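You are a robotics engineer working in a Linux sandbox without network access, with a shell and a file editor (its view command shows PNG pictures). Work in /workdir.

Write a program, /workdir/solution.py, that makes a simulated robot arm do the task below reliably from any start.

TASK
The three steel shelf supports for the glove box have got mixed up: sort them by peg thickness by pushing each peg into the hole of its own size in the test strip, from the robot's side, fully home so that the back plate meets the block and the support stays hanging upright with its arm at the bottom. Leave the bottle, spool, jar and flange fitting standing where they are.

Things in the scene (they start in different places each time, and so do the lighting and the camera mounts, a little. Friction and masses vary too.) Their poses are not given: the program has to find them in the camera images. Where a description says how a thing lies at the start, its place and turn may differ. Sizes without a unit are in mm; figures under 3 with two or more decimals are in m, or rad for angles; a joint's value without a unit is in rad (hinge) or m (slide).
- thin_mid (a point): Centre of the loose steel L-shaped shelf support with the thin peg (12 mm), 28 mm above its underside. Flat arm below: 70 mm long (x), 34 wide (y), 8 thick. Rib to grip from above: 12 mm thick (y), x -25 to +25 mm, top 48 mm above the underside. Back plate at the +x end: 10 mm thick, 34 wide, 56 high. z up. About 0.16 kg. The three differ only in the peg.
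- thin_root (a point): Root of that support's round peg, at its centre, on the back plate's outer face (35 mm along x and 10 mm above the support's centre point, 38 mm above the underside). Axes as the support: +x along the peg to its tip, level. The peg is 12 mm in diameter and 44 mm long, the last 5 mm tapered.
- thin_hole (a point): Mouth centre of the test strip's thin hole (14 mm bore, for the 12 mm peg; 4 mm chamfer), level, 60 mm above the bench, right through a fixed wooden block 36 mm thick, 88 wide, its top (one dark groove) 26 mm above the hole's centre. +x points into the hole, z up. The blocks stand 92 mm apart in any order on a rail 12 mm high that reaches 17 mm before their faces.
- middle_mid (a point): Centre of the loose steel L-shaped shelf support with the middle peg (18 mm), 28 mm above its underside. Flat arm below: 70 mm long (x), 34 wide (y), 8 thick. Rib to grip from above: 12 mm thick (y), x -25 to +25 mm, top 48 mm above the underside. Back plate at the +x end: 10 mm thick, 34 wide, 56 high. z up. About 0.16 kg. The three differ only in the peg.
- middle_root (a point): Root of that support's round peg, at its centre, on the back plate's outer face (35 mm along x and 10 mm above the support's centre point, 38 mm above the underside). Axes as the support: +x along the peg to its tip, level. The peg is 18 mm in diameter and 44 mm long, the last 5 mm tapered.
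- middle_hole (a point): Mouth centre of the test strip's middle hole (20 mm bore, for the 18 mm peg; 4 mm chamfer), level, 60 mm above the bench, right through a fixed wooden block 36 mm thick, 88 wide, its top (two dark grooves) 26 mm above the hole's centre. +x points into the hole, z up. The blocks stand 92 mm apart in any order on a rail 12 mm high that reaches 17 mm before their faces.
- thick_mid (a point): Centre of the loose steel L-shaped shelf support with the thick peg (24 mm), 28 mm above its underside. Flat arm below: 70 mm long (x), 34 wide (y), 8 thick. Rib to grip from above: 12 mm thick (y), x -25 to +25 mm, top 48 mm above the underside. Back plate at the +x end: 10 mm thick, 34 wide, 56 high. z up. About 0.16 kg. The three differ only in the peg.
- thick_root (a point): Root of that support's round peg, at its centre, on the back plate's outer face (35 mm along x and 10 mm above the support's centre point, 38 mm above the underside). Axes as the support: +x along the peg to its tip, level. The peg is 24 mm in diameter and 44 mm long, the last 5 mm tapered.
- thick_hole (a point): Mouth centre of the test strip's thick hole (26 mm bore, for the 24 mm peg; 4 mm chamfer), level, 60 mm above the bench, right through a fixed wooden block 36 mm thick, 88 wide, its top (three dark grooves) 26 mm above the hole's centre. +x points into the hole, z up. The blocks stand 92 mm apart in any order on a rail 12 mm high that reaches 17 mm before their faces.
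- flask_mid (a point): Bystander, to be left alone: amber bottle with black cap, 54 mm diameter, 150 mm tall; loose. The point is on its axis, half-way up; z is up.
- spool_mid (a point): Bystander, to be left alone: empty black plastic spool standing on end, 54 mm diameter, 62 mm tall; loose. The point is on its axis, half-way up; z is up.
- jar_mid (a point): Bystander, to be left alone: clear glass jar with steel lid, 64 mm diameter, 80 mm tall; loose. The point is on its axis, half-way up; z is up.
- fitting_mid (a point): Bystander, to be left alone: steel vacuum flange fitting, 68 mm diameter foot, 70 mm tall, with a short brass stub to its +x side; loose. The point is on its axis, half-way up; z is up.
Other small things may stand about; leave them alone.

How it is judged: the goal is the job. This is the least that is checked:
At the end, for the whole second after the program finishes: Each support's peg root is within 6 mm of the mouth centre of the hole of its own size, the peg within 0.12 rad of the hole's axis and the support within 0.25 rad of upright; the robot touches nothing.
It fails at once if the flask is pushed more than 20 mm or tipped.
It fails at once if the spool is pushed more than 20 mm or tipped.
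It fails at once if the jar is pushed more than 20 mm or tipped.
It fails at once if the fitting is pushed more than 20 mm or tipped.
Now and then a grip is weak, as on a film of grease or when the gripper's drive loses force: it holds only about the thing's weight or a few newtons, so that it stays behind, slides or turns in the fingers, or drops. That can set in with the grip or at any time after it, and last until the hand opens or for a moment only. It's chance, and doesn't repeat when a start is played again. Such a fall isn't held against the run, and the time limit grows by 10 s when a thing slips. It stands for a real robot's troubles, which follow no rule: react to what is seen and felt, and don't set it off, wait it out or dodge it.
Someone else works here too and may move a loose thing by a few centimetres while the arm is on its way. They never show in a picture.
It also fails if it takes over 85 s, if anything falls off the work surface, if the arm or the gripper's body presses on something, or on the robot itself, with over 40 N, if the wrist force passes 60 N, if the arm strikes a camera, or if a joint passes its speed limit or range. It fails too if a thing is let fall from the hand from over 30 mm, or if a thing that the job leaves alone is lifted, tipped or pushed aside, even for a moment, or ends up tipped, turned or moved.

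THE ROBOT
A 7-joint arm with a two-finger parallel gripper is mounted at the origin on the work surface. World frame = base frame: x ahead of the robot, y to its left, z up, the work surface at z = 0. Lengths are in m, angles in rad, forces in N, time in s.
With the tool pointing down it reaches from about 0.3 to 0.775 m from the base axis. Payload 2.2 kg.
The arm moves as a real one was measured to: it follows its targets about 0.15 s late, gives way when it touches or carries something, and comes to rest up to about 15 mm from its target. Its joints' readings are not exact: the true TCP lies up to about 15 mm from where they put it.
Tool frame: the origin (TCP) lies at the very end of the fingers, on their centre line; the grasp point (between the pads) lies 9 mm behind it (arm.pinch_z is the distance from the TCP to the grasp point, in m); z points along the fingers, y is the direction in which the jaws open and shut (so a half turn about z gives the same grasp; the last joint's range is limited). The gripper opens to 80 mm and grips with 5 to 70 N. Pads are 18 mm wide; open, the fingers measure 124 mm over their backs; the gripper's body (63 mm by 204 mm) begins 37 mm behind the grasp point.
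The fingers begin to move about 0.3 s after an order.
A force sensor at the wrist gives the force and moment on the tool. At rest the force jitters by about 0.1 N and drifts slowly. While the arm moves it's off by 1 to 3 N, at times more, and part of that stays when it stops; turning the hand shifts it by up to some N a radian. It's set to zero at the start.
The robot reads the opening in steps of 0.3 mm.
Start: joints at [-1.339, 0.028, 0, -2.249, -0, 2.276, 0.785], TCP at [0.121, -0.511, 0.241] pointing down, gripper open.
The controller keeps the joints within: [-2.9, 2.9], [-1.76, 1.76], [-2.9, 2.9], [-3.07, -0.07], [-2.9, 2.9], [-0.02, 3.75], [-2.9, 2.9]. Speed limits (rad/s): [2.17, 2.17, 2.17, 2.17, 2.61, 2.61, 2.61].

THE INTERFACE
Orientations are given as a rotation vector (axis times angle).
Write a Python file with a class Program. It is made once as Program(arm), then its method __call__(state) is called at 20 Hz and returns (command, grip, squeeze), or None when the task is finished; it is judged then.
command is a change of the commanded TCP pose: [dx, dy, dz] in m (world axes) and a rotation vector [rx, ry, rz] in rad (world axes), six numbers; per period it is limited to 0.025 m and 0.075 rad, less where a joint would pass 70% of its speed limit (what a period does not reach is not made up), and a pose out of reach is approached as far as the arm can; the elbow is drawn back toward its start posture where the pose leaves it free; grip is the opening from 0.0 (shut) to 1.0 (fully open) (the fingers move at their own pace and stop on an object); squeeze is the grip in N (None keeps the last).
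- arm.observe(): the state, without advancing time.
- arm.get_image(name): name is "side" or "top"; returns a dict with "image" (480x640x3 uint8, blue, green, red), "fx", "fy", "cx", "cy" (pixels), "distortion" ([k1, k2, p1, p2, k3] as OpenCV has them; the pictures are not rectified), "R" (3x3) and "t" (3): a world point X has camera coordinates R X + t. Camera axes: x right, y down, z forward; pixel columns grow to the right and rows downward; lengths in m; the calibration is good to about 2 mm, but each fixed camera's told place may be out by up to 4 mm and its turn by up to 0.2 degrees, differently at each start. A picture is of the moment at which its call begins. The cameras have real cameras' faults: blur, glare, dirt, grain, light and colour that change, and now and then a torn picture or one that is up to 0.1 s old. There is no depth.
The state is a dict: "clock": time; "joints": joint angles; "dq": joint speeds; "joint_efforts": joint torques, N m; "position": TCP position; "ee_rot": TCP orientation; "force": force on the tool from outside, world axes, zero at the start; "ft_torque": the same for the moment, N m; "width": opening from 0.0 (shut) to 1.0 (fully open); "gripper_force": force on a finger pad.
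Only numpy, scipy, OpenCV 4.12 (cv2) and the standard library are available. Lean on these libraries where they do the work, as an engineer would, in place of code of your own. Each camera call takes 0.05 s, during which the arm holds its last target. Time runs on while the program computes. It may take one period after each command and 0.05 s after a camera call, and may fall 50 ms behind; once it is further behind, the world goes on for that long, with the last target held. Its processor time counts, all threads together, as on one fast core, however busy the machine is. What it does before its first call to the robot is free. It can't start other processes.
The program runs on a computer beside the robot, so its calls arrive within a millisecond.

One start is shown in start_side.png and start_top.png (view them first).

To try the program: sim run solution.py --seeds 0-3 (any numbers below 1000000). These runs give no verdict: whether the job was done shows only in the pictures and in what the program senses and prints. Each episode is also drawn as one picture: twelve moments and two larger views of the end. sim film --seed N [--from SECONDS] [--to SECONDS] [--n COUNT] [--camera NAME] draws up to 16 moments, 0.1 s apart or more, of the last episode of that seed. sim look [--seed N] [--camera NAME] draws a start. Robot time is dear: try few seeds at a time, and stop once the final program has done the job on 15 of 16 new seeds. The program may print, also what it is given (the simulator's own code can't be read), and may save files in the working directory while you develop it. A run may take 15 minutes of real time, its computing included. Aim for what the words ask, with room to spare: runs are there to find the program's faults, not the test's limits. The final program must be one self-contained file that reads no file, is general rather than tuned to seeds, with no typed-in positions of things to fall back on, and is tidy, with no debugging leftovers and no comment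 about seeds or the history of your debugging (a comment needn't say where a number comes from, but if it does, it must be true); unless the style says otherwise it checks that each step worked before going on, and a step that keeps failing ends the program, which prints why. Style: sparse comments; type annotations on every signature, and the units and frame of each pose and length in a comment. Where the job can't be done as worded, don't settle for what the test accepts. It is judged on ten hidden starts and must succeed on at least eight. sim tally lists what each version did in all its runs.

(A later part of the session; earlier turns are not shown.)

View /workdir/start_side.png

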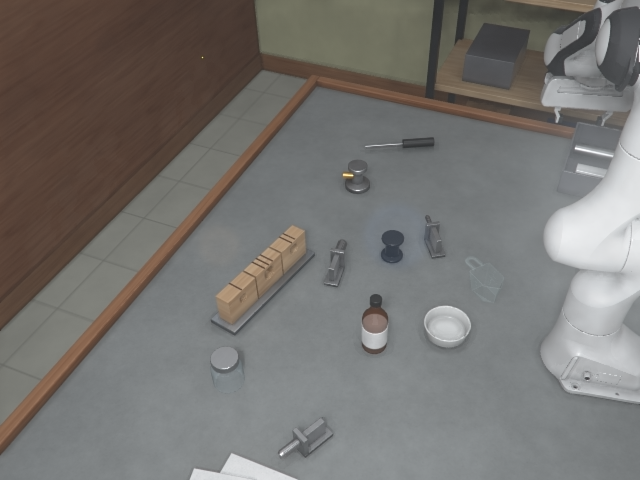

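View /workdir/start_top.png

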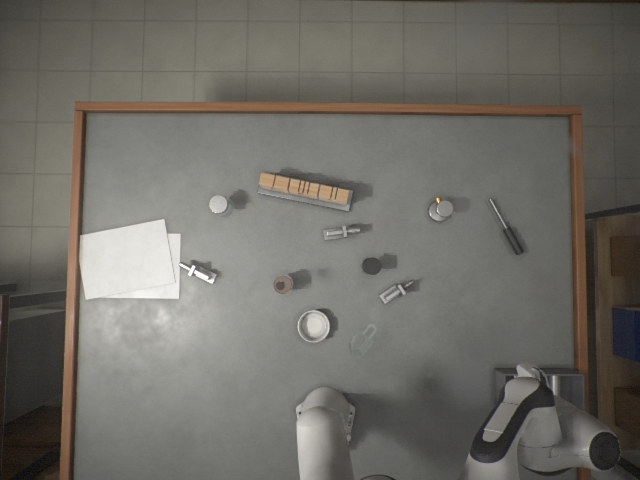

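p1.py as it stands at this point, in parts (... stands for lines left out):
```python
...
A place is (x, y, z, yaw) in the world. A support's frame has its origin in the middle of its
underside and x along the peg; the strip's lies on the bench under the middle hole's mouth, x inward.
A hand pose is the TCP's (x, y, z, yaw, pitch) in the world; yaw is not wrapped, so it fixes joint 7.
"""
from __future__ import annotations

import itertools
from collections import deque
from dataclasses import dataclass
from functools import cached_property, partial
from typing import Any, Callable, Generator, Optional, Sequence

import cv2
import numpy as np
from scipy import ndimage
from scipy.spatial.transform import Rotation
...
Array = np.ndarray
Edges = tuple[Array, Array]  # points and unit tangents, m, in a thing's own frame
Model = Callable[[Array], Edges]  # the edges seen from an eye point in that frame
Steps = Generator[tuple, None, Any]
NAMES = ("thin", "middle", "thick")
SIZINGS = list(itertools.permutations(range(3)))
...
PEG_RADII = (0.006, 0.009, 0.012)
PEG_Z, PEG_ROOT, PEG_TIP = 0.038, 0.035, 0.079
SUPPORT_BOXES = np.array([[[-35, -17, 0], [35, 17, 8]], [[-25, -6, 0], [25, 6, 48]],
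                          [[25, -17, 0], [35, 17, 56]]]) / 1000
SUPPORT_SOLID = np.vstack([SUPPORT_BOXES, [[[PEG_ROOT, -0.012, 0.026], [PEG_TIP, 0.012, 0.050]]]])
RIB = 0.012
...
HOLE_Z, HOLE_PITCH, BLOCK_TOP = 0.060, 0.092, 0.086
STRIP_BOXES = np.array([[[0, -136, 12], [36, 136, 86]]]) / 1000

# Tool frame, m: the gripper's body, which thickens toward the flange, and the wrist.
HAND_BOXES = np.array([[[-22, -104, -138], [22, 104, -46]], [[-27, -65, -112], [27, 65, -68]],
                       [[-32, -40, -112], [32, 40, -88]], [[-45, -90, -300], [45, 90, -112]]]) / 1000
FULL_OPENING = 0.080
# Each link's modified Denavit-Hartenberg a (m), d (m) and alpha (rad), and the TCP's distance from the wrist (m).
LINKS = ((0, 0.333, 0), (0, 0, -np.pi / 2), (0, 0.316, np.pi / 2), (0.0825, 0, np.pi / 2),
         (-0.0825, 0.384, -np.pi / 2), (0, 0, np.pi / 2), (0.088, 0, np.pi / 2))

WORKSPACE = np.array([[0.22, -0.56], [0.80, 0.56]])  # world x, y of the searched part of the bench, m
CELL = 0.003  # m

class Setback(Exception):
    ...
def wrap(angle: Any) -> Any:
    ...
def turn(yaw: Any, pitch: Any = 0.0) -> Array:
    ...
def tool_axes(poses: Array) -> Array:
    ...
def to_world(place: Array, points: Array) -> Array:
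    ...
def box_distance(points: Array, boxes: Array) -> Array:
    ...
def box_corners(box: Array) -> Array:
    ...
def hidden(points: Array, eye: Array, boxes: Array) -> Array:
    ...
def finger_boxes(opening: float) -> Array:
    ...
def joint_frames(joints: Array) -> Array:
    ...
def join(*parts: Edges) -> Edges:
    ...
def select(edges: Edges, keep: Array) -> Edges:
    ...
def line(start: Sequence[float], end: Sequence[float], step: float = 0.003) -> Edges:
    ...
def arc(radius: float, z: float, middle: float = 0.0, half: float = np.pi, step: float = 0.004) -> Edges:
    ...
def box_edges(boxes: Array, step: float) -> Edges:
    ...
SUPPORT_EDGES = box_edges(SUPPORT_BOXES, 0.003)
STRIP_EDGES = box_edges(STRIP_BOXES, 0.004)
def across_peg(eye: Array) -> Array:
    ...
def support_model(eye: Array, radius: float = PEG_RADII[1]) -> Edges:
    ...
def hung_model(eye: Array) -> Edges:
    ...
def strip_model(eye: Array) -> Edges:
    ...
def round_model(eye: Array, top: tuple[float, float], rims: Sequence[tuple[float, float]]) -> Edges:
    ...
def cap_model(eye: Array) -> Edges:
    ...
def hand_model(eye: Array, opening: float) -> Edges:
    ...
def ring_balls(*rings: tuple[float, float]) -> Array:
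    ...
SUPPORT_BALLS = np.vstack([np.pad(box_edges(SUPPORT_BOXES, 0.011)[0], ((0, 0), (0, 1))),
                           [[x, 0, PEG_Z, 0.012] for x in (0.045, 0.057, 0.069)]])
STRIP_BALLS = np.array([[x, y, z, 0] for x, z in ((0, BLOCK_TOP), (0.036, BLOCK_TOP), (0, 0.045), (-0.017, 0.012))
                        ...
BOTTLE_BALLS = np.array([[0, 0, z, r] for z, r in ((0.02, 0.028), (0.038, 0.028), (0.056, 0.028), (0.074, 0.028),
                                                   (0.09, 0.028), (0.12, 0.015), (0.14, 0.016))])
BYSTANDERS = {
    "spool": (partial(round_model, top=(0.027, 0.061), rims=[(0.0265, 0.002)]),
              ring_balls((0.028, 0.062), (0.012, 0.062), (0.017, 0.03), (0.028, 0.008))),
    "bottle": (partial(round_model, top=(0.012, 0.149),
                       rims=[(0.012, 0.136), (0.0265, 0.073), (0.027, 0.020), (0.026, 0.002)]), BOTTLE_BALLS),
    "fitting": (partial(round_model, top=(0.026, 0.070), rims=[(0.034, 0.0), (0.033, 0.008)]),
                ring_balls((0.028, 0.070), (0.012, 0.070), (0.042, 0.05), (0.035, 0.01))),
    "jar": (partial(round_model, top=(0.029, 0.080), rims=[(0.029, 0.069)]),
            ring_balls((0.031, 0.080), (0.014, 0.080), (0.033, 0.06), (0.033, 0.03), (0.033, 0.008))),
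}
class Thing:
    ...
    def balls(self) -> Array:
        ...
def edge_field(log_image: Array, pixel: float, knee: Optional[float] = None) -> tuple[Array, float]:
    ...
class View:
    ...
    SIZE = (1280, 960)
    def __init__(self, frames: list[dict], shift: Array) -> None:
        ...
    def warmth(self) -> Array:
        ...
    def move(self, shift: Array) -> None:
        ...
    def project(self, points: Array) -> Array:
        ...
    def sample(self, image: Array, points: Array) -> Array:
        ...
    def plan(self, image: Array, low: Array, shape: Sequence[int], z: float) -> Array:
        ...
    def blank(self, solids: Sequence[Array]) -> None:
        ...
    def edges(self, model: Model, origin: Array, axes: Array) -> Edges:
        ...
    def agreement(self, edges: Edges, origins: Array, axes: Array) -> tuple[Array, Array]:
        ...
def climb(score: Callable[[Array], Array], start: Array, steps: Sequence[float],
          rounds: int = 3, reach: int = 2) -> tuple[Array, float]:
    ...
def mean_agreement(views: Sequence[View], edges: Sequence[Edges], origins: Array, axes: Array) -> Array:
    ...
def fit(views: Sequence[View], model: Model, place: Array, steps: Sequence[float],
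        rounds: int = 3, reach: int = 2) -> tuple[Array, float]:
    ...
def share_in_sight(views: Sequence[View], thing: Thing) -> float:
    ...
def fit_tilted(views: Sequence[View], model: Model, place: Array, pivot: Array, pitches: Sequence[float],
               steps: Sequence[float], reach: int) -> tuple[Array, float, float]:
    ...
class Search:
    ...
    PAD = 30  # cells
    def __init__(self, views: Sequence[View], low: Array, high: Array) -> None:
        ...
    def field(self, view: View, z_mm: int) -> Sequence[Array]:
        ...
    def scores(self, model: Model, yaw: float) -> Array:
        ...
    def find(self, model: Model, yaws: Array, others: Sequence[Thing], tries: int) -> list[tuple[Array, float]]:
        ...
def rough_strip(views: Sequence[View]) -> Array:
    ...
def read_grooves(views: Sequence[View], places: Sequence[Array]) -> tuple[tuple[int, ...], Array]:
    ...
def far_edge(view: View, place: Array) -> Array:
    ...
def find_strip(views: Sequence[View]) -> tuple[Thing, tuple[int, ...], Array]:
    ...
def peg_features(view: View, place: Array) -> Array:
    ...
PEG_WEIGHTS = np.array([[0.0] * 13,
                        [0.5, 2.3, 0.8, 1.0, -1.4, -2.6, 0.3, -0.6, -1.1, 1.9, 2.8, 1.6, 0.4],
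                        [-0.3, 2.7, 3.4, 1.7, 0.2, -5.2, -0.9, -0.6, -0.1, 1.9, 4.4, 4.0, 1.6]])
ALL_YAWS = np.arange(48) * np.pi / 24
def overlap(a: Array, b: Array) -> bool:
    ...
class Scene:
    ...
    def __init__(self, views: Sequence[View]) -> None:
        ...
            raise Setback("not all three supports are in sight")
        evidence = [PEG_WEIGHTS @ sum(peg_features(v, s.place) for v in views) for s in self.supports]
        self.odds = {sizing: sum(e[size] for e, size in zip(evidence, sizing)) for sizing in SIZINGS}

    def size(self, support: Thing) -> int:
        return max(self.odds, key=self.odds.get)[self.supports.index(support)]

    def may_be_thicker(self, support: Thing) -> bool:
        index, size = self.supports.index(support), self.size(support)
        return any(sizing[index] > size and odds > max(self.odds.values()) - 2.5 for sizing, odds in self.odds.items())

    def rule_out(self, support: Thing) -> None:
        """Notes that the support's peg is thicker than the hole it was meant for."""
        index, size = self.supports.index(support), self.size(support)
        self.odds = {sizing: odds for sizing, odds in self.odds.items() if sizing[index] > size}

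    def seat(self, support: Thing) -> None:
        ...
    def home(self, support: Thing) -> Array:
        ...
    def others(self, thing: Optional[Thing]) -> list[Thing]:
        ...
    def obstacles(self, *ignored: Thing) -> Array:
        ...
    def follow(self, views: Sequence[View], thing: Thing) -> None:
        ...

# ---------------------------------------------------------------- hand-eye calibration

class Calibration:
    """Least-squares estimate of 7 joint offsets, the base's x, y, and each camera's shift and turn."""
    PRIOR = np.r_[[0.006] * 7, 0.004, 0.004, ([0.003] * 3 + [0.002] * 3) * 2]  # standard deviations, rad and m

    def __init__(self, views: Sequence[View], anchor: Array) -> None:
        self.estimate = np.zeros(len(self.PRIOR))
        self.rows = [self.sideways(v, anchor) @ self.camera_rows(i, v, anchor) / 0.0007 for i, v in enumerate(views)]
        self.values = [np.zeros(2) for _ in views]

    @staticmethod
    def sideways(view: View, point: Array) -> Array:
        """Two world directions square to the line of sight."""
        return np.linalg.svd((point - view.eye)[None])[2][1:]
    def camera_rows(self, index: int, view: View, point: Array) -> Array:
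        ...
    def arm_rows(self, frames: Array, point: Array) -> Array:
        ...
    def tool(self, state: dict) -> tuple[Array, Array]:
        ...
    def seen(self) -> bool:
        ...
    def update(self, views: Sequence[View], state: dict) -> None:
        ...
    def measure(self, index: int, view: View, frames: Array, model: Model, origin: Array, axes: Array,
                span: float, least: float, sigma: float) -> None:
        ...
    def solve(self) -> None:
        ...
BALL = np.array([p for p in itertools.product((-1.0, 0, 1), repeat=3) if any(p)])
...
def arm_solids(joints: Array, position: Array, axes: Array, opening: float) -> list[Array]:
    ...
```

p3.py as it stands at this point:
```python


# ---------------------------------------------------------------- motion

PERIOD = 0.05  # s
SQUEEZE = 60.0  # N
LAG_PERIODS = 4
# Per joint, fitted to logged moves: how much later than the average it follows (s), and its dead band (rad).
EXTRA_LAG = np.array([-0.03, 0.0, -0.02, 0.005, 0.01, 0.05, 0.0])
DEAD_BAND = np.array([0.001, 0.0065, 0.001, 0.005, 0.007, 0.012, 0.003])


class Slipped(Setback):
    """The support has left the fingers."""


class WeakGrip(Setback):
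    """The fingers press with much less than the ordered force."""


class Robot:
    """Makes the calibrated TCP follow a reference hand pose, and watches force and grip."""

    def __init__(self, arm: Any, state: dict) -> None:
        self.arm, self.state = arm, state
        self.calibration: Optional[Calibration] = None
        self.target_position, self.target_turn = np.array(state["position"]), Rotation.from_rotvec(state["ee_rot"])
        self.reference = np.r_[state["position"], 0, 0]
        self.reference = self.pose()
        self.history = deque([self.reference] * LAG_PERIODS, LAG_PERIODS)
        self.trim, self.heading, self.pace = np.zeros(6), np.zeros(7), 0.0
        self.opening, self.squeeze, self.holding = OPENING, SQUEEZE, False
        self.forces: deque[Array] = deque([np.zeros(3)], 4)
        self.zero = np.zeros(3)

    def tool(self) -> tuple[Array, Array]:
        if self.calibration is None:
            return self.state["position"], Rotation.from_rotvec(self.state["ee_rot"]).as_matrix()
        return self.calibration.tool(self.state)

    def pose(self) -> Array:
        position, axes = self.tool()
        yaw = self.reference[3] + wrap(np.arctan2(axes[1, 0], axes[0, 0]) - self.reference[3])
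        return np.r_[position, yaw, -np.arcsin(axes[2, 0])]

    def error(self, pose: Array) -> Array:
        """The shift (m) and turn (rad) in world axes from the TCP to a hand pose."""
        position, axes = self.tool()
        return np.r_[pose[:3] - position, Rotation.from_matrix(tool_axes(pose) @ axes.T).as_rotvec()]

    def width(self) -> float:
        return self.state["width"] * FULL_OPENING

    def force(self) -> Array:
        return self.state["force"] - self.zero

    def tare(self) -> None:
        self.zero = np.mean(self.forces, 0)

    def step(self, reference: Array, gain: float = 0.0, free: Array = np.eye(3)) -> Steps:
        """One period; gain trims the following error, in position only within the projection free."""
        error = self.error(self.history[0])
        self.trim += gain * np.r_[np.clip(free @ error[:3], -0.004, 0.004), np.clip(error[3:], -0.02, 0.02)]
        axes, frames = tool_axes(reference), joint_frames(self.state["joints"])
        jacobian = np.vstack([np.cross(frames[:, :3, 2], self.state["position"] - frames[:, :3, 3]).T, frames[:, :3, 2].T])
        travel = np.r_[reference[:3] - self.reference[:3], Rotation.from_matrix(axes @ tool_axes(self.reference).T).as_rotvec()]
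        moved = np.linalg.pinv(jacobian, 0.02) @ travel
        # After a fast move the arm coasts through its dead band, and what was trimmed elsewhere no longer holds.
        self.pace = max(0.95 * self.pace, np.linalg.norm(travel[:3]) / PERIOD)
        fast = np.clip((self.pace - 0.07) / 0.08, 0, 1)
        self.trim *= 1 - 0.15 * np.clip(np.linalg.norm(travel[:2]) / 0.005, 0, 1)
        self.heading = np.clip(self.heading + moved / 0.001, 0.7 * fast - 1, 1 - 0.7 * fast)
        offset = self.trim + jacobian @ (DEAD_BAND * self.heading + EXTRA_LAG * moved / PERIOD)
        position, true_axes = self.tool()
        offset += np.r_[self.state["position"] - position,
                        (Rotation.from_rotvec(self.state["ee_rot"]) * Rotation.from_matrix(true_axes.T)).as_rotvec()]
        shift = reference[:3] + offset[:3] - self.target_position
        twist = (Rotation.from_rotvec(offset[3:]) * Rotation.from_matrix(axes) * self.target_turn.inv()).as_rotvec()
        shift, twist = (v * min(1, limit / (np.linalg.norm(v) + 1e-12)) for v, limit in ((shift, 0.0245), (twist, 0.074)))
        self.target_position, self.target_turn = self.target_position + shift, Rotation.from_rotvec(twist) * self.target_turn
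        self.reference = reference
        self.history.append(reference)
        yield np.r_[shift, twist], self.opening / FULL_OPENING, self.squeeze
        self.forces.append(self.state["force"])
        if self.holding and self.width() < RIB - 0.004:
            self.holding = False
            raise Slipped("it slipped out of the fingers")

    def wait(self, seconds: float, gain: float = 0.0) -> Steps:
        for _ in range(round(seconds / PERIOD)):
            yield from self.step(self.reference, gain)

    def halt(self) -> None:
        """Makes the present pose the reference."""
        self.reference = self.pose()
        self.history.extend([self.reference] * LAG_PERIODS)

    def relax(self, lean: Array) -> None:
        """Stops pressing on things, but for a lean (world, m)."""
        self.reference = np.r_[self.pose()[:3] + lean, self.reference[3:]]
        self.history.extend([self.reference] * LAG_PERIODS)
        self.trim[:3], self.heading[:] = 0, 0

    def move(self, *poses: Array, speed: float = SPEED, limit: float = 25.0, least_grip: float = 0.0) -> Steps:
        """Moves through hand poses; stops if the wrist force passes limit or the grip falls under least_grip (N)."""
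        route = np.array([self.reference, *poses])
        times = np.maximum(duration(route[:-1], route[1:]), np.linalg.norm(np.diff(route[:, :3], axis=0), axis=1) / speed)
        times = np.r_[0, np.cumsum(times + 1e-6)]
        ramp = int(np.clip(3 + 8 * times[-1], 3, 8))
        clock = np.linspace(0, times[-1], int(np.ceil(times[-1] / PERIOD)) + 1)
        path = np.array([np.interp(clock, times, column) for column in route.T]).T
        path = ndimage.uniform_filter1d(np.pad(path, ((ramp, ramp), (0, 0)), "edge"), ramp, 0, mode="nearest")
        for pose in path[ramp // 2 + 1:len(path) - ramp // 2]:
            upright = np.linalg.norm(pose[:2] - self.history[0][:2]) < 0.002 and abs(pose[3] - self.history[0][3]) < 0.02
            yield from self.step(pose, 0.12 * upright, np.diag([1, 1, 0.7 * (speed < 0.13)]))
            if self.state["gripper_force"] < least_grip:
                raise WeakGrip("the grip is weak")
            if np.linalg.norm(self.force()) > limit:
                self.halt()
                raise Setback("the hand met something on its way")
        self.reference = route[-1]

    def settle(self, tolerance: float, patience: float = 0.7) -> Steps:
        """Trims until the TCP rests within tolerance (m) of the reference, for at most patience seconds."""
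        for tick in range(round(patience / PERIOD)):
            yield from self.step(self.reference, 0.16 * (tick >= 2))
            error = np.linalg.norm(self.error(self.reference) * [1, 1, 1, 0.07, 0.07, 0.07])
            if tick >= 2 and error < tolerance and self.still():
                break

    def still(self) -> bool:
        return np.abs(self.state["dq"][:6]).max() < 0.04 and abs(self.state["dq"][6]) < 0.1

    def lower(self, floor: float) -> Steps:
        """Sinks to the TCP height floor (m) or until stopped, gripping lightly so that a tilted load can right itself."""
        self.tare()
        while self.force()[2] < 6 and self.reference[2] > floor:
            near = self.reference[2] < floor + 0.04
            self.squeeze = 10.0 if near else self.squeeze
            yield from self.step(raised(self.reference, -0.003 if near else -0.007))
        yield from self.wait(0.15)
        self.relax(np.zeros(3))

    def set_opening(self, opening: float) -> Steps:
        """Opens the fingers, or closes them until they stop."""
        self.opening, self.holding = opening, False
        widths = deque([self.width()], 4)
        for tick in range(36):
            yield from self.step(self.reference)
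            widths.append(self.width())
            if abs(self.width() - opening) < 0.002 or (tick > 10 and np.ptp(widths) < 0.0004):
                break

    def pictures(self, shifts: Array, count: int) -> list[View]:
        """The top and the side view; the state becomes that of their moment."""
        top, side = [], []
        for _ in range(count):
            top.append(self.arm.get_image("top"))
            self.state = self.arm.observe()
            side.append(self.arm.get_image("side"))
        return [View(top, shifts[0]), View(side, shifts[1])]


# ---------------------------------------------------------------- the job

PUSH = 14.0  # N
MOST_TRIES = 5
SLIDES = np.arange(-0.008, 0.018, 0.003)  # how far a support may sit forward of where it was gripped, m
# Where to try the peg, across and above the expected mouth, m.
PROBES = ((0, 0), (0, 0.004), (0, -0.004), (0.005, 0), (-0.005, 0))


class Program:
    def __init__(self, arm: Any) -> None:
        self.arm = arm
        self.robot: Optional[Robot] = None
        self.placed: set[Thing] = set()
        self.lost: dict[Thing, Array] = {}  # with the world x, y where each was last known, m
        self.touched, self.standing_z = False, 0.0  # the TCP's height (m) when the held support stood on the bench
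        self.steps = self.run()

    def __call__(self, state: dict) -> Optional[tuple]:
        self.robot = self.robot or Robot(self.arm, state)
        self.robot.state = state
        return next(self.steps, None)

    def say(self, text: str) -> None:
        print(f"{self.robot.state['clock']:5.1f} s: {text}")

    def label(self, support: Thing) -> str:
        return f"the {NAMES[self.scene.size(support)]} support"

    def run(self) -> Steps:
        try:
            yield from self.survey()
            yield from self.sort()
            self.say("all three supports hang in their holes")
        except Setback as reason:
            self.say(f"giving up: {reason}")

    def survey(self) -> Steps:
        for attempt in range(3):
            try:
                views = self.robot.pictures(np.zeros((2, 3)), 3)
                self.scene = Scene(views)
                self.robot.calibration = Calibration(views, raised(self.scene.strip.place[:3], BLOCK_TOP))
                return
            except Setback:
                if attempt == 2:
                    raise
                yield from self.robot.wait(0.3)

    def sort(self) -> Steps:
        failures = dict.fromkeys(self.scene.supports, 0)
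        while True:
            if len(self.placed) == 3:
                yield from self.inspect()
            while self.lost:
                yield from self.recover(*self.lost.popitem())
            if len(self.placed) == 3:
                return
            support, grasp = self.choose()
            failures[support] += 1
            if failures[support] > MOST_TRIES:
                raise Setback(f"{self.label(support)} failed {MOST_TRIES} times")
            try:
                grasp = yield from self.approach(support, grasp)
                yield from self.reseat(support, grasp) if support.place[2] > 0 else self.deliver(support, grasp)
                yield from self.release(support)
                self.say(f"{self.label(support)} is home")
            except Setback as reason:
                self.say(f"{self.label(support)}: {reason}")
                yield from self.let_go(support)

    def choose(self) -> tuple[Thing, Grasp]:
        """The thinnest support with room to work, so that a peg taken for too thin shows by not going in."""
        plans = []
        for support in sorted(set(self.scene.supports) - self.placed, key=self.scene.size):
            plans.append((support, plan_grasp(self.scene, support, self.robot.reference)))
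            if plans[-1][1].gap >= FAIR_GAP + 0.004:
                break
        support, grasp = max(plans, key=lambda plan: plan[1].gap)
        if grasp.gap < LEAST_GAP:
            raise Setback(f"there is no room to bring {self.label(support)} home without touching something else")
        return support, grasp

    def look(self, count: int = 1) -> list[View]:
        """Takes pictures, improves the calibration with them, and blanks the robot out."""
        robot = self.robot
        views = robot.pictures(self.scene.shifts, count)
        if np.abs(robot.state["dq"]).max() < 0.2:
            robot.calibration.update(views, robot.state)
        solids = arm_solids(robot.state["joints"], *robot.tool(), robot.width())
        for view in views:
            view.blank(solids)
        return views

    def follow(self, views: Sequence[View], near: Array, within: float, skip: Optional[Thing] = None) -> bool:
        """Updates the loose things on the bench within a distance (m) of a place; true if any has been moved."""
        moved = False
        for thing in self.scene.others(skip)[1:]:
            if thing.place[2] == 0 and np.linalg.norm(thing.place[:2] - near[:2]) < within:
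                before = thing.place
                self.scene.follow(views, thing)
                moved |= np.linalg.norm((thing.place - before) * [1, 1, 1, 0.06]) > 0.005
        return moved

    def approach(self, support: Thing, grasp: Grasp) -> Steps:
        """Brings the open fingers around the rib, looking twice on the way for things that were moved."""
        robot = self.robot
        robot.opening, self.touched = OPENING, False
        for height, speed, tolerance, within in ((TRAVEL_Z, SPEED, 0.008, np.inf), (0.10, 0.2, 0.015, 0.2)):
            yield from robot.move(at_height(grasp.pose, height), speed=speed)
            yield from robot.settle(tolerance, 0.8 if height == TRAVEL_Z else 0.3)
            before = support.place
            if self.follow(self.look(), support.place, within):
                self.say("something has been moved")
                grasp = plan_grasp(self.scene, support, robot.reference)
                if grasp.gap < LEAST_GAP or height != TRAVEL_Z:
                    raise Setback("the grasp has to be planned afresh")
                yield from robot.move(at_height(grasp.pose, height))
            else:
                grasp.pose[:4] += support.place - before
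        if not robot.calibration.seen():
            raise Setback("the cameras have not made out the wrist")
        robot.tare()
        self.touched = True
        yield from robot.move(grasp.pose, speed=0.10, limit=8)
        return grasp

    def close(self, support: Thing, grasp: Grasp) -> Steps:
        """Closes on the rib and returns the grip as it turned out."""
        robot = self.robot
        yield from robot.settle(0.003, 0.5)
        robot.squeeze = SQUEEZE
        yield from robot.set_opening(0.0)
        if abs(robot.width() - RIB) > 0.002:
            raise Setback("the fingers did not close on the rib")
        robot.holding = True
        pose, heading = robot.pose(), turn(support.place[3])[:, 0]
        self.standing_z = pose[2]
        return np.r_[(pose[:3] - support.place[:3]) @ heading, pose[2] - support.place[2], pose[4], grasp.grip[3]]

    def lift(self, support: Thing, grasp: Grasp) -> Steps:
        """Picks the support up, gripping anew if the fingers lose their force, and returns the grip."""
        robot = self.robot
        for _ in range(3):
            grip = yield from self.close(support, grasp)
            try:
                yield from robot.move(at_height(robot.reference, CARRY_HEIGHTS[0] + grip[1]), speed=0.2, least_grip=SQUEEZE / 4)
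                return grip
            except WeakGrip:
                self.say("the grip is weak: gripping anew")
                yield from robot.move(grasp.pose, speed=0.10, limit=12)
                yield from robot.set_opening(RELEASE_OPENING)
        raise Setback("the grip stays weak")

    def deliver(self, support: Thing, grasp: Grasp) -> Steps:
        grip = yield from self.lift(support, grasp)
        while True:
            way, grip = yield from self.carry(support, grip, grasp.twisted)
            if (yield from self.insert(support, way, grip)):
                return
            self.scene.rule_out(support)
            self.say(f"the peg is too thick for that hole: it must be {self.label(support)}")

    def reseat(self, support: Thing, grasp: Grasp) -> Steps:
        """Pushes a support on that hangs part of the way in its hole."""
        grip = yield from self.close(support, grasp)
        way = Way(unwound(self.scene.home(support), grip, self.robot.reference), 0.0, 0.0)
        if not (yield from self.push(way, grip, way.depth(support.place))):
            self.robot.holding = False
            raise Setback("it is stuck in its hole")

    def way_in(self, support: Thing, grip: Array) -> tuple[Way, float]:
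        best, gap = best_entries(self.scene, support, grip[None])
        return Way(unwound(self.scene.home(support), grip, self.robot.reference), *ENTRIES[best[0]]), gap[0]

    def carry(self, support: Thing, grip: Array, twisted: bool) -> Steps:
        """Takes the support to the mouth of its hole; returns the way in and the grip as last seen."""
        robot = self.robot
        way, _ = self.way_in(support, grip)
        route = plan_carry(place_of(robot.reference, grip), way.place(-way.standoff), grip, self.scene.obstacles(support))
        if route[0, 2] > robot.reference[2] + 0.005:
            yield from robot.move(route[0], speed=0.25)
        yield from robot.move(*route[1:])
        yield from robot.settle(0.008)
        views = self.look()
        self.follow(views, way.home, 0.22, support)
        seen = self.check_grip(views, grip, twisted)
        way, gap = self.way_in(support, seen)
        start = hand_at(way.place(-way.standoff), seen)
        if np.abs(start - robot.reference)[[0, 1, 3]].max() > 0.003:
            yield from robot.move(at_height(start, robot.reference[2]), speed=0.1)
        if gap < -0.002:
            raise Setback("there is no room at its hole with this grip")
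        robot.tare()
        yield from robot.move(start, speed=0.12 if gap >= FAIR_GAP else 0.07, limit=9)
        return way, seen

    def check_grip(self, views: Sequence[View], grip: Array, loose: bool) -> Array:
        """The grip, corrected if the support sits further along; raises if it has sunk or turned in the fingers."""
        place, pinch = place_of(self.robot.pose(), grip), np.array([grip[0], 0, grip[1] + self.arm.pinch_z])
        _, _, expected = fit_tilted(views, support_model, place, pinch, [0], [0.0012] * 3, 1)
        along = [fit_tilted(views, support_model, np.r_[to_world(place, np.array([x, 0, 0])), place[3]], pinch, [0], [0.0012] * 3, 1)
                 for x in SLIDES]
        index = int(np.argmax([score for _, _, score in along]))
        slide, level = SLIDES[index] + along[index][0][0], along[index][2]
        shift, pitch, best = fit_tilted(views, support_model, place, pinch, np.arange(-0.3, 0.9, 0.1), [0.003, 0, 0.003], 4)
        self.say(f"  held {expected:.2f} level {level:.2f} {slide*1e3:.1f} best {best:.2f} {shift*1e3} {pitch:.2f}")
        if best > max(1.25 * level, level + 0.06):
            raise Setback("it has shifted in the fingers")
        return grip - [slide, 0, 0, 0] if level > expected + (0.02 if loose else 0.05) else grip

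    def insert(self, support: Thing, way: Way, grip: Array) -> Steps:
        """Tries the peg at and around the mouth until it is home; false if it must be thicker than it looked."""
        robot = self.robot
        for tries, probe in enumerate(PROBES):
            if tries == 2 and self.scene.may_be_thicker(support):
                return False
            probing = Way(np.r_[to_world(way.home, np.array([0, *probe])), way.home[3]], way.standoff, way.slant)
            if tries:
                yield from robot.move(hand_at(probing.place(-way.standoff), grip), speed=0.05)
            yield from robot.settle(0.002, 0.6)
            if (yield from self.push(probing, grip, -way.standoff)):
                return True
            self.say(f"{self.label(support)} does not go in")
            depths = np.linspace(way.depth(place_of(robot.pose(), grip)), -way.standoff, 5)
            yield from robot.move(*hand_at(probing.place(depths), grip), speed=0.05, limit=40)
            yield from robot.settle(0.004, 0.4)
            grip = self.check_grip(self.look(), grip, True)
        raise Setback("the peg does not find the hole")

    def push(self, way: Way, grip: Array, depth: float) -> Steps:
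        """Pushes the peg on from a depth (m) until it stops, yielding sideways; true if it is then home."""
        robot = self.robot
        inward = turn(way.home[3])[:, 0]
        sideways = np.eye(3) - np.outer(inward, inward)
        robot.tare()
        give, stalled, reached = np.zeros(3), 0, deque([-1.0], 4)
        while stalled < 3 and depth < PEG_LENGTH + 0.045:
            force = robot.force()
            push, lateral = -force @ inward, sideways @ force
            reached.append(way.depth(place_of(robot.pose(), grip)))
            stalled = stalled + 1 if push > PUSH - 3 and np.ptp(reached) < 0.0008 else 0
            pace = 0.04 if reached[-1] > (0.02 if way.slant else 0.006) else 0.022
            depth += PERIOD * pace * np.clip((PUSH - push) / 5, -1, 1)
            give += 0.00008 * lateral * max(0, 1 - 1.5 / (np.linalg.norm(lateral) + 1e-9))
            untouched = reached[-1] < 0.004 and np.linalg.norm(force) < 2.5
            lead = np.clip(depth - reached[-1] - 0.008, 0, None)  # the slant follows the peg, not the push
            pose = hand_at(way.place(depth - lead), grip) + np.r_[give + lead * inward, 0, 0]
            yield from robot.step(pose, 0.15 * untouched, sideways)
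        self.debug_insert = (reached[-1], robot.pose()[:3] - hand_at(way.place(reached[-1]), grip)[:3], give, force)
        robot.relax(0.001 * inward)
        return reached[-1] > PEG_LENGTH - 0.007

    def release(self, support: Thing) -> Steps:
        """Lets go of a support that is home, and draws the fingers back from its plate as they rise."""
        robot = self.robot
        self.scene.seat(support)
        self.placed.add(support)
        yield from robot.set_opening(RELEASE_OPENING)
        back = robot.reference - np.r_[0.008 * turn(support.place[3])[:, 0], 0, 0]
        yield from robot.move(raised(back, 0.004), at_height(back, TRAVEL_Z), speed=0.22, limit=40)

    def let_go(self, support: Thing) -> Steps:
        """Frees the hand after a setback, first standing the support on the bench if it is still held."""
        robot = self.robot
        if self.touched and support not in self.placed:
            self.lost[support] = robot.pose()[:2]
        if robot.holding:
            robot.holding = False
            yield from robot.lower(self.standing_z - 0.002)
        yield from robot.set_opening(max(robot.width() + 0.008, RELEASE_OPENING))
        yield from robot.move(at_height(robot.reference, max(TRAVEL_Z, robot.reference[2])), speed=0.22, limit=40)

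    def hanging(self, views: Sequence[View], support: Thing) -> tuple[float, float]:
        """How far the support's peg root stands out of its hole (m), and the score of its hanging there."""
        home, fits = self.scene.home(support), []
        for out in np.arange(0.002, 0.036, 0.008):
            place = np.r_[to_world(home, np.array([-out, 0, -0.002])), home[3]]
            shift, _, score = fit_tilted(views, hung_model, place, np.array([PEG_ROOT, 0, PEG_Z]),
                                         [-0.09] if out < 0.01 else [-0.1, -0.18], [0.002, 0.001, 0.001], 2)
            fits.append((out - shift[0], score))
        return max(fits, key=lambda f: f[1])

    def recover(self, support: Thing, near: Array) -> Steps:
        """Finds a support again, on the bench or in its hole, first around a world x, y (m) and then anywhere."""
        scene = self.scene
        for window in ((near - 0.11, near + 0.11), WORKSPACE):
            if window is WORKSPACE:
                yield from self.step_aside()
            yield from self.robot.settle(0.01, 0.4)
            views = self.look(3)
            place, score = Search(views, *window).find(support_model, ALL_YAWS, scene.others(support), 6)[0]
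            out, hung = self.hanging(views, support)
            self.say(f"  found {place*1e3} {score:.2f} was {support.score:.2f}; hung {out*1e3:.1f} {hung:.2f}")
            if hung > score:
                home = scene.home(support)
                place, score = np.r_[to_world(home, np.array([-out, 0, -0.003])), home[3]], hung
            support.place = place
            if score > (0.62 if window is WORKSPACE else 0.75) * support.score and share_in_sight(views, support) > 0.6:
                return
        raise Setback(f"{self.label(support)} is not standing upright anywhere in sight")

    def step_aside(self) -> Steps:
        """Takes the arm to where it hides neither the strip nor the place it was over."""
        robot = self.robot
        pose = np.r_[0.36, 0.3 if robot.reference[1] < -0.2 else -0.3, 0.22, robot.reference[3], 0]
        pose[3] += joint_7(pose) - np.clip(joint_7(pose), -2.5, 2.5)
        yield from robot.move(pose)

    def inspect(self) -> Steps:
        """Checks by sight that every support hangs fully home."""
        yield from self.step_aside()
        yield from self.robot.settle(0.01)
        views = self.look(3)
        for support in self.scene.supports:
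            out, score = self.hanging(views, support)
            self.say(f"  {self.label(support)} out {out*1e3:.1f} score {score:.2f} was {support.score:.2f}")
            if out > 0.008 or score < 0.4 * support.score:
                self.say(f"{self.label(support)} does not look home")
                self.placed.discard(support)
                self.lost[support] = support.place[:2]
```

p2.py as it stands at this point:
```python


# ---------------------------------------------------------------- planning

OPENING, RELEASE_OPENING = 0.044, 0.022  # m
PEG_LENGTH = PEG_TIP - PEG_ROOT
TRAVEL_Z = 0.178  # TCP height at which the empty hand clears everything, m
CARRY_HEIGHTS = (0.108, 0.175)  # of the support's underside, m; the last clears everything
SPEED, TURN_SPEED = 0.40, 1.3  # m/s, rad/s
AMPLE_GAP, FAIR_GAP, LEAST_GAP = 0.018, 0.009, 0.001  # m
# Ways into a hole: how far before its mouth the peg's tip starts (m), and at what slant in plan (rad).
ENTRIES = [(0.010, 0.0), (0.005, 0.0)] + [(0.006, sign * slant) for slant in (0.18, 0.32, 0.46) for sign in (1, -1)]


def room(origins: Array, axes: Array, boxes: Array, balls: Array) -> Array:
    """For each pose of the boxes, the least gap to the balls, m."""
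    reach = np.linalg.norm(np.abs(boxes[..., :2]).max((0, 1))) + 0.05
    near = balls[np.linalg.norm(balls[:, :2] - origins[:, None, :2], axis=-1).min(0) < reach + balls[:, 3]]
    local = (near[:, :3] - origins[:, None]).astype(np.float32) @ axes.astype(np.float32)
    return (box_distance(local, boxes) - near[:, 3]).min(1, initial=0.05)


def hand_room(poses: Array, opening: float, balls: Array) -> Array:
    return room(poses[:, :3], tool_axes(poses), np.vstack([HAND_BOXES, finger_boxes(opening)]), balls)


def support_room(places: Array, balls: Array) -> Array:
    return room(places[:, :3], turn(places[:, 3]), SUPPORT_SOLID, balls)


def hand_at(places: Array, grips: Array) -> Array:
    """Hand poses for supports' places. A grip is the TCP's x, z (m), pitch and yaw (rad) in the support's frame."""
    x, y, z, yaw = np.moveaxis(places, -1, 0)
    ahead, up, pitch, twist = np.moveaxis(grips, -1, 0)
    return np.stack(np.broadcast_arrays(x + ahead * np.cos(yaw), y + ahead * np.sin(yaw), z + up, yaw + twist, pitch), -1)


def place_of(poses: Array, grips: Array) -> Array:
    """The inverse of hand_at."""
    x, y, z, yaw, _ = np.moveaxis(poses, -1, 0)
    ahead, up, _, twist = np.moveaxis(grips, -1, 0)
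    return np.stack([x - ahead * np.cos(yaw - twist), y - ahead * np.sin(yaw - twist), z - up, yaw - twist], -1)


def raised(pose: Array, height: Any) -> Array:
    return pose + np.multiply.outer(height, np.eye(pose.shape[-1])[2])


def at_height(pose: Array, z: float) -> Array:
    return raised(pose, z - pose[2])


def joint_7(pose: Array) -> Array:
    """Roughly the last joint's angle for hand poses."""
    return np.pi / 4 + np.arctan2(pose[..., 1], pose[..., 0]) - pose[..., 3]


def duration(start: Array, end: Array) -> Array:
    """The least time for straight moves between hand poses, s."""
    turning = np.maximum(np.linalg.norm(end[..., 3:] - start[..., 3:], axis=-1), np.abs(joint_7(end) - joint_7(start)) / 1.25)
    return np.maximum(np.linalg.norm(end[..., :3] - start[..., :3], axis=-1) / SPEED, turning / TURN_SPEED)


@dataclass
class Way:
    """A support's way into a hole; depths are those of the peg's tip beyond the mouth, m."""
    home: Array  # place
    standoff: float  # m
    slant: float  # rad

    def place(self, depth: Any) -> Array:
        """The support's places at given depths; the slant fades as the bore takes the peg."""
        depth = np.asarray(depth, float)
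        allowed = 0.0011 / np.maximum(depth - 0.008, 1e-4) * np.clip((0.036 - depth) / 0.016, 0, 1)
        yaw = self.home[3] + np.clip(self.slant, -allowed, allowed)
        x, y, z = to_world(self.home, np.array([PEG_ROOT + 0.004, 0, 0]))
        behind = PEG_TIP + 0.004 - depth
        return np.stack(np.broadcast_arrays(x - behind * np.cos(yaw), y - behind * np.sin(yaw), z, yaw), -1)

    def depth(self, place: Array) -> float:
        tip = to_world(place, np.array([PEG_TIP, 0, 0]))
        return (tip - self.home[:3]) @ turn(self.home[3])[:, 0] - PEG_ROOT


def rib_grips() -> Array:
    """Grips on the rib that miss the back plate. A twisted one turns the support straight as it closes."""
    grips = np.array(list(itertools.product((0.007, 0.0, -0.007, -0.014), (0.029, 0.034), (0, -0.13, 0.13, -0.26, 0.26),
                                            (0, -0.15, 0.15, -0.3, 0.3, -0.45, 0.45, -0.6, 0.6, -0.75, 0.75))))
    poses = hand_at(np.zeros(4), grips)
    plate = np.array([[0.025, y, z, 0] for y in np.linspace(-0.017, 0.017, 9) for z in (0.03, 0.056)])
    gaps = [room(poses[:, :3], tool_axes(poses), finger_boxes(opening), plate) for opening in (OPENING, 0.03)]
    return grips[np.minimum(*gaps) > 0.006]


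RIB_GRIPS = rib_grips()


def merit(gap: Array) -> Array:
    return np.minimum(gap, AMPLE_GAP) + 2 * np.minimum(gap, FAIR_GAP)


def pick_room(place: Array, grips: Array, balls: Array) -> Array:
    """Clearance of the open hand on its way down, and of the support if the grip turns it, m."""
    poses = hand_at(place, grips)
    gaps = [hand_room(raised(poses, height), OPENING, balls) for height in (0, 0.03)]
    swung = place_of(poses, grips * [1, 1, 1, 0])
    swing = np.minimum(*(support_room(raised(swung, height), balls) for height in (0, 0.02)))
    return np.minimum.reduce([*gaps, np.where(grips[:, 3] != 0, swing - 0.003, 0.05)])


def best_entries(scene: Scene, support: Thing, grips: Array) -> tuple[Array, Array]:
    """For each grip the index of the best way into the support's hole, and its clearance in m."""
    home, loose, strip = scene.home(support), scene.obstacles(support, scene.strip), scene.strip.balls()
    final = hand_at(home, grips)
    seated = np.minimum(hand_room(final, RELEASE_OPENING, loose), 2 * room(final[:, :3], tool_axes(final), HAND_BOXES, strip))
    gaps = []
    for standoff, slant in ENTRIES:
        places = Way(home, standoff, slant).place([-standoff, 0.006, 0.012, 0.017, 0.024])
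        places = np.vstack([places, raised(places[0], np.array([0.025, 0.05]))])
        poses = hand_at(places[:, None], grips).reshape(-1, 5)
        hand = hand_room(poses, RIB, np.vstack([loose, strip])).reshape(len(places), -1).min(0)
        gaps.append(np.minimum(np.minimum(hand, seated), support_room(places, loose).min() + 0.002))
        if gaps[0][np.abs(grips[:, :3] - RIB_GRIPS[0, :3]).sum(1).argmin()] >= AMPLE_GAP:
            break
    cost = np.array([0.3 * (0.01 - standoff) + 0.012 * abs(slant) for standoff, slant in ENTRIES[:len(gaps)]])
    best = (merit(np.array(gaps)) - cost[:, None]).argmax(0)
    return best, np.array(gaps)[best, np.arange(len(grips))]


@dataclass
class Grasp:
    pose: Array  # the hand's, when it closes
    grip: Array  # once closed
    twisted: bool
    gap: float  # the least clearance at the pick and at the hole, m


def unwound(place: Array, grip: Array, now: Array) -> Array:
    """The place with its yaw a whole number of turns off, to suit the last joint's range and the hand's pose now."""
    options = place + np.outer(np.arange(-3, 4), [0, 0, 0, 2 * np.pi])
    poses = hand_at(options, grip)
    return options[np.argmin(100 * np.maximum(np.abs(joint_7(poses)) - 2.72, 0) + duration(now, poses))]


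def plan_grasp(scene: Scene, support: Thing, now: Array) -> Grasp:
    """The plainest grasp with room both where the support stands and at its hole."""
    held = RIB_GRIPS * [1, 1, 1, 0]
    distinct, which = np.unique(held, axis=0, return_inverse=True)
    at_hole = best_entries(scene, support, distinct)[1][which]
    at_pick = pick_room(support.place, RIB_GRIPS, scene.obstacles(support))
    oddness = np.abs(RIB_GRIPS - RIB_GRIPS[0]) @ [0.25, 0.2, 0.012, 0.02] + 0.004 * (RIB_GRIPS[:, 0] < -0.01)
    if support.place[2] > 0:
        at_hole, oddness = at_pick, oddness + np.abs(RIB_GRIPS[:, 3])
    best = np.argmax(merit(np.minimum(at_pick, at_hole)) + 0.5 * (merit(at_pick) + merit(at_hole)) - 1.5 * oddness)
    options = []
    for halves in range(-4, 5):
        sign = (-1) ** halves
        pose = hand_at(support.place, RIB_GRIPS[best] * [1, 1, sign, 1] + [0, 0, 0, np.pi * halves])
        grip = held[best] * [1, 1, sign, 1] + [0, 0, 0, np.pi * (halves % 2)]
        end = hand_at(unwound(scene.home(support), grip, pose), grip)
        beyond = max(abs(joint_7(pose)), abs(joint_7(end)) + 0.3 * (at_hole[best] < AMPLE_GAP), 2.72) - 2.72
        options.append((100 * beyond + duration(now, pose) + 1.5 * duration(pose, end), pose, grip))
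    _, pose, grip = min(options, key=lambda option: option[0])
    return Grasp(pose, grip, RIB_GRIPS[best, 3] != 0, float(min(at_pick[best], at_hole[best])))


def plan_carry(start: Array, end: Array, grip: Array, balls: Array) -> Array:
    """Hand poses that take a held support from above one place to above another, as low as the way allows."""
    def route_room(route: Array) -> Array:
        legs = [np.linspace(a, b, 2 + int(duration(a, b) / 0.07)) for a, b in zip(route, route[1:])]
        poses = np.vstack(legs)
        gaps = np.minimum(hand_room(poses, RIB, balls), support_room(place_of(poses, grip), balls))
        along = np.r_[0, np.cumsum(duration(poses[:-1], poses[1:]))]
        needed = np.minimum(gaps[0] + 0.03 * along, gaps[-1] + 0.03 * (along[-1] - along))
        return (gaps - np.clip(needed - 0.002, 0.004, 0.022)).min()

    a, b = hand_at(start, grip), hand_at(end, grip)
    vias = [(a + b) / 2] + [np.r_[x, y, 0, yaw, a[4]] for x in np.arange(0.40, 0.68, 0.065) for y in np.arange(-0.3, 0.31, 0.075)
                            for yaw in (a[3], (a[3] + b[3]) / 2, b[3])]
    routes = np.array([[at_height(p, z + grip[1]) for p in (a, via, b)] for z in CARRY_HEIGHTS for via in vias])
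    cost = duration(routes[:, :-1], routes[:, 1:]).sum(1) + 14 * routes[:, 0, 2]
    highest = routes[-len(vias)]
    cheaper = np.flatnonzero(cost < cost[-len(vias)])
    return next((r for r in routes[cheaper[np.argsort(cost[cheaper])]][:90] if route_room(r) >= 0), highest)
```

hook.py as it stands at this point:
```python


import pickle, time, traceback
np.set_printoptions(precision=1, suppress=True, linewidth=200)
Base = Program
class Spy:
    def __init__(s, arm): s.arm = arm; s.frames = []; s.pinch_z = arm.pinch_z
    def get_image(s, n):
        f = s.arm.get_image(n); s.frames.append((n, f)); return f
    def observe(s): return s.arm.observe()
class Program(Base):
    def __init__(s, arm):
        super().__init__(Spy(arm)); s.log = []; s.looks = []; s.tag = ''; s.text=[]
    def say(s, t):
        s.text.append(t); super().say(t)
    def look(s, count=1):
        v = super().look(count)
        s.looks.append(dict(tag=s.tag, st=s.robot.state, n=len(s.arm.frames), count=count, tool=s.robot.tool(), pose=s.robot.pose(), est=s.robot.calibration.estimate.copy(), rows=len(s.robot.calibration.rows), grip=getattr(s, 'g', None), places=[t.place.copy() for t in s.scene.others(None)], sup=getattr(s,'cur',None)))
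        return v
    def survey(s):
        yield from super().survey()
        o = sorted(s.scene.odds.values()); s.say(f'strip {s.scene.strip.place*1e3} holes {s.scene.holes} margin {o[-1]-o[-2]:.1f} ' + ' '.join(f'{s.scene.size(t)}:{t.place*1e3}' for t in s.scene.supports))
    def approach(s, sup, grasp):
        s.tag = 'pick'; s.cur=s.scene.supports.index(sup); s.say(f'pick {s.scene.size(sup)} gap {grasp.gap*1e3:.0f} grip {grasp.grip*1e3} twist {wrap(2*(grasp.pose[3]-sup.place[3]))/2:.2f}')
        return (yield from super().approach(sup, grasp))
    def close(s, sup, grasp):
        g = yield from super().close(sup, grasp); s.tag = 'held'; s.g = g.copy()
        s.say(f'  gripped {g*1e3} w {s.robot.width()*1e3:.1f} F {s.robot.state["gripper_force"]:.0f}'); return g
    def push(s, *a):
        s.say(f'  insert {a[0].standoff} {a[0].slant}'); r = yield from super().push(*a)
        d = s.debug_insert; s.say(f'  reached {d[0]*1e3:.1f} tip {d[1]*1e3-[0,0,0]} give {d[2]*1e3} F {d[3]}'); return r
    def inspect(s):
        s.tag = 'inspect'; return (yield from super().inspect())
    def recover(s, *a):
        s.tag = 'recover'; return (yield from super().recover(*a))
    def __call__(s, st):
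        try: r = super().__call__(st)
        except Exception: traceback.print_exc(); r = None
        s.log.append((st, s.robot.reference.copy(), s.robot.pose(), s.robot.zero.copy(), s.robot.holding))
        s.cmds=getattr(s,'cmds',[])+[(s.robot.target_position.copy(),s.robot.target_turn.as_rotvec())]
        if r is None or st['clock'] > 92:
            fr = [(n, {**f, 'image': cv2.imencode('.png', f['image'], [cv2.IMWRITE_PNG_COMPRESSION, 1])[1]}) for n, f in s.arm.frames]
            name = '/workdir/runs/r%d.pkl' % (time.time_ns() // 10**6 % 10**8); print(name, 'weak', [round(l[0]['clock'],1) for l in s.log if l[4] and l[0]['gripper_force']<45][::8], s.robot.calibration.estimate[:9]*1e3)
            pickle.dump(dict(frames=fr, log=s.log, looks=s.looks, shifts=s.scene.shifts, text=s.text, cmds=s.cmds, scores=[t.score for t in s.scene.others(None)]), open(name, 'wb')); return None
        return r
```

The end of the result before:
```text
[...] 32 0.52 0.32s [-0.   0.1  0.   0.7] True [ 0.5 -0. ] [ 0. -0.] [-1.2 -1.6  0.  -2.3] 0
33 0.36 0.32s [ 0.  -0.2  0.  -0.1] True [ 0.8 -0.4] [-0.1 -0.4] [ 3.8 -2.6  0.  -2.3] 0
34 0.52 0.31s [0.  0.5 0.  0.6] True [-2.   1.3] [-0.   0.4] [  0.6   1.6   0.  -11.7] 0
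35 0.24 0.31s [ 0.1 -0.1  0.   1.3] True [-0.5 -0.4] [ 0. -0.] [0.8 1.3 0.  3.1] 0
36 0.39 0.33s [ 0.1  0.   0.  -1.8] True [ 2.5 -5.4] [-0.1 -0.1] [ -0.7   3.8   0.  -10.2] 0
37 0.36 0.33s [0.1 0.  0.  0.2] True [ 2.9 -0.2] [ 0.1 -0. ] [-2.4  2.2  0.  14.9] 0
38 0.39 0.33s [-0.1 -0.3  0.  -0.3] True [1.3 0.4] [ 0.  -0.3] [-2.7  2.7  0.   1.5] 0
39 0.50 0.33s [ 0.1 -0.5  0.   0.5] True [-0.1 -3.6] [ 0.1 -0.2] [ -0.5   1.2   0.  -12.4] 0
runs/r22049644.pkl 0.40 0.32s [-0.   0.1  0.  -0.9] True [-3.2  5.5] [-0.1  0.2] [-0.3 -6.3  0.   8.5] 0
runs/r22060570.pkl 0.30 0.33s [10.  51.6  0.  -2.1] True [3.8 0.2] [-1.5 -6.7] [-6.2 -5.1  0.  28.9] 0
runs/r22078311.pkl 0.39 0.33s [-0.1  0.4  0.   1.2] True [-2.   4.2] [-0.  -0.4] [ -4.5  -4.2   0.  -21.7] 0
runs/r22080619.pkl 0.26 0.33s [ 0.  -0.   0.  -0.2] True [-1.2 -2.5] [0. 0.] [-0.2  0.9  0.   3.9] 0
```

```bash
cd /workdir && python3 - <<'E'
def sub(f,*pairs):
    s=open(f).read()
    for a,b in pairs:
        assert s.count(a)==1,(a,s.count(a)); s=s.replace(a,b)
    open(f,'w').write(s)
sub('p1.py',
('''    def may_be_thicker(self, support: Thing) -> bool:
        index, size = self.supports.index(support), self.size(support)
        return any(sizing[index] > size and odds > max(self.odds.values()) - 2.5 for sizing, odds in self.odds.items())
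''','''    def may_be_thicker(self, support: Thing, doubt: float) -> bool:
        """Whether a sizing with a thicker peg comes within doubt (log odds) of the likeliest."""
        index, size = self.supports.index(support), self.size(support)
        least = max(self.odds.values()) - doubt
        return any(sizing[index] > size and odds > least for sizing, odds in self.odds.items())
'''),
('''    def __init__(self, views: Sequence[View], anchor: Array) -> None:
        self.estimate = np.zeros(len(self.PRIOR))
        self.rows = [self.sideways(v, anchor) @ self.camera_rows(i, v, anchor) / 0.0007 for i, v in enumerate(views)]
''','''    def __init__(self) -> None:
        self.estimate = np.zeros(len(self.PRIOR))
        self.rows: list[Array] = []
        self.values: list[Array] = []

    def anchor(self, views: Sequence[View], point: Array) -> None:
        """Notes a world point (m) that both cameras see in its right place."""
        self.rows = [self.sideways(v, point) @ self.camera_rows(i, v, point) / 0.0007 for i, v in enumerate(views)]
'''),
("# Each link's modified Denavit-Hartenberg a (m), d (m) and alpha (rad), and the TCP's distance from the wrist (m).","# Each link's modified Denavit-Hartenberg a (m), d (m) and alpha (rad)."),
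)
sub('p3.py',
('''class Slipped(Setback):
    """The support has left the fingers."""


''',''),
('raise Slipped(','raise Setback('),
('''    def __init__(self, arm: Any, state: dict) -> None:
        self.arm, self.state = arm, state
        self.calibration: Optional[Calibration] = None
        self.target_position, self.target_turn = np.array(state["position"]), Rotation.from_rotvec(state["ee_rot"])
        self.reference = np.r_[state["position"], 0, 0]
        self.reference = self.pose()
''','''    def __init__(self, arm: Any) -> None:
        self.arm, self.state = arm, arm.observe()
        self.calibration = Calibration()
        self.target_position = np.array(self.state["position"])  # as commanded so far, in the robot's own readings, m
        self.target_turn = Rotation.from_rotvec(self.state["ee_rot"])
        self.reference = np.zeros(5)
        self.reference = self.pose()
'''),
('''        self.opening, self.squeeze, self.holding = OPENING, SQUEEZE, False
''','''        self.opening, self.squeeze, self.holding = OPENING, SQUEEZE, False
        self.faltered = False  # whether the pads have lost force during the present grip
'''),
('''        if self.calibration is None:
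            return self.state["position"], Rotation.from_rotvec(self.state["ee_rot"]).as_matrix()
''',''),
('''        if self.holding and self.width() < RIB''','''        self.faltered = self.holding and (self.faltered or self.state["gripper_force"] < 0.7 * SQUEEZE)
        if self.holding and self.width() < RIB'''),
('''        self.arm = arm
        self.robot: Optional[Robot] = None
        self.placed: set[Thing] = set()
''','''        self.robot = Robot(arm)
        self.scene: Scene
        self.placed: set[Thing] = set()
        self.misses: Counter[Thing] = Counter()  # pushes that did not go in
'''),
('''        self.touched, self.standing_z = False, 0.0  # the TCP's height (m) when the held support stood on the bench
''','''        self.touched = False  # whether the hand may have moved the support it is working on
        self.standing_z = 0.0  # the TCP's world height when the held support stood on the bench, m
'''),
('''        self.robot = self.robot or Robot(self.arm, state)
''',''),
('self.robot.calibration = Calibration(views,','self.robot.calibration.anchor(views,'),
('''                yield from self.reseat(support, grasp) if support.place[2] > 0 else self.deliver(support, grasp)
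''','''                if support.place[2] > 0:
                    yield from self.reseat(support, grasp)
                else:
                    yield from self.deliver(support, grasp)
'''),
('self.arm.pinch_z','self.robot.arm.pinch_z'),
('''        self.say(f"  held {expected:.2f} level {level:.2f} {slide*1e3:.1f} best {best:.2f} {shift*1e3} {pitch:.2f}")
''','''        DEBUG(self, f"  held {expected:.2f} level {level:.2f} {slide*1e3:.1f} best {best:.2f} {shift*1e3} {pitch:.2f}")
'''),
('''        self.debug_insert = (reached[-1], robot.pose()[:3] - hand_at(way.place(reached[-1]), grip)[:3], give, force)
''','''        DEBUG(self, f"  reached {reached[-1]*1e3:.1f} off {(robot.pose()[:3] - hand_at(way.place(reached[-1]), grip)[:3])*1e3} give {give*1e3} F {force}")
'''),
('self.say(f"  found','DEBUG(self, f"  found'),
('self.say(f"  {self.label','DEBUG(self, f"  {self.label'),
('''            self.scene.rule_out(support)
''','''            self.scene.rule_out(support)
            self.misses[support] = 0
'''),
('''        """Tries the peg at and around the mouth until it is home; false if it must be thicker than it looked."""
        robot = self.robot
        for tries, probe in enumerate(PROBES):
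            if tries == 2 and self.scene.may_be_thicker(support):
                return False
''','''        """Pushes the peg home; false if it must be thicker than it looked.

        A first miss is blamed on the grip; only with a new grip are places around the mouth tried.
        """
        robot = self.robot
        for tries, probe in enumerate(PROBES if self.misses[support] else PROBES[:1]):
'''),
('''            self.say(f"{self.label(support)} does not go in")
''','''            self.misses[support] += 1
'''),
('''            yield from robot.settle(0.004, 0.4)
            grip = self.check_grip(self.look(), grip, True)
        raise Setback("the peg does not find the hole")''','''            yield from robot.settle(0.004, 0.4)
            if robot.faltered:
                break
            grip = self.check_grip(self.look(), grip, True)
            if self.scene.may_be_thicker(support, 0.5 + self.misses[support]):
                return False
        raise Setback("the peg does not go in")'''),
)
sub('p1.py',('from collections import deque','from collections import Counter, deque'))
sub('hook.py',
("super().__init__(Spy(arm));","s.arm = Spy(arm); super().__init__(s.arm);"),
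("        d = s.debug_insert; s.say(f'  reached {d[0]*1e3:.1f} tip {d[1]*1e3-[0,0,0]} give {d[2]*1e3} F {d[3]}'); return r","        return r"),
("Base = Program","def DEBUG(s, t): s.say(t)"))
E
cat > mk.sh <<'E'
cd /workdir; cat p1.py p2.py p3.py > core.py; cat core.py hook.py > dev.py
grep -v 'DEBUG(' core.py | sed 's/shift, pitch, best = fit_tilted/_, _, best = fit_tilted/' > solution.py
E
sh mk.sh; mv runs/*.pkl old/; sim run dev.py --seeds 11-14 | grep -v drawn
```

```text
seed 11: stopped at 0.00 s: the program stopped with an error, or used up its computing time (0.0 s)
  peaks (forces smoothed over 0.04 s; joint_speed as a share of its limit): {'wrist_N': 0.0, 'joint_speed': 0.0}
  printed:
    Traceback (most recent call last):
      File "/workdir/dev.py", line 1349, in <module>
        class Program(Base):
                      ^^^^
    NameError: name 'Base' is not defined. Did you mean: 'False'?
seed 12: stopped at 0.00 s: the program stopped with an error, or used up its computing time (0.0 s)
  peaks (forces smoothed over 0.04 s; joint_speed as a share of its limit): {'wrist_N': 0.0, 'joint_speed': 0.0}
  printed:
    Traceback (most recent call last):
      File "/workdir/dev.py", line 1349, in <module>
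        class Program(Base):
                      ^^^^
    NameError: name 'Base' is not defined. Did you mean: 'False'?
seed 13: stopped at 0.00 s: the program stopped with an error, or used up its computing time (0.0 s)
  peaks (forces smoothed over 0.04 s; joint_speed as a share of its limit): {'wrist_N': 0.0, 'joint_speed': 0.0}
  printed:
    Traceback (most recent call last):
      File "/workdir/dev.py", line 1349, in <module>
        class Program(Base):
                      ^^^^
    NameError: name 'Base' is not defined. Did you mean: 'False'?
seed 14: stopped at 0.00 s: the program stopped with an error, or used up its computing time (0.0 s)
  peaks (forces smoothed over 0.04 s; joint_speed as a share of its limit): {'wrist_N': 0.0, 'joint_speed': 0.0}
  printed:
    Traceback (most recent call last):
      File "/workdir/dev.py", line 1349, in <module>
        class Program(Base):
                      ^^^^
    NameError: name 'Base' is not defined. Did you mean: 'False'?
4 run
```

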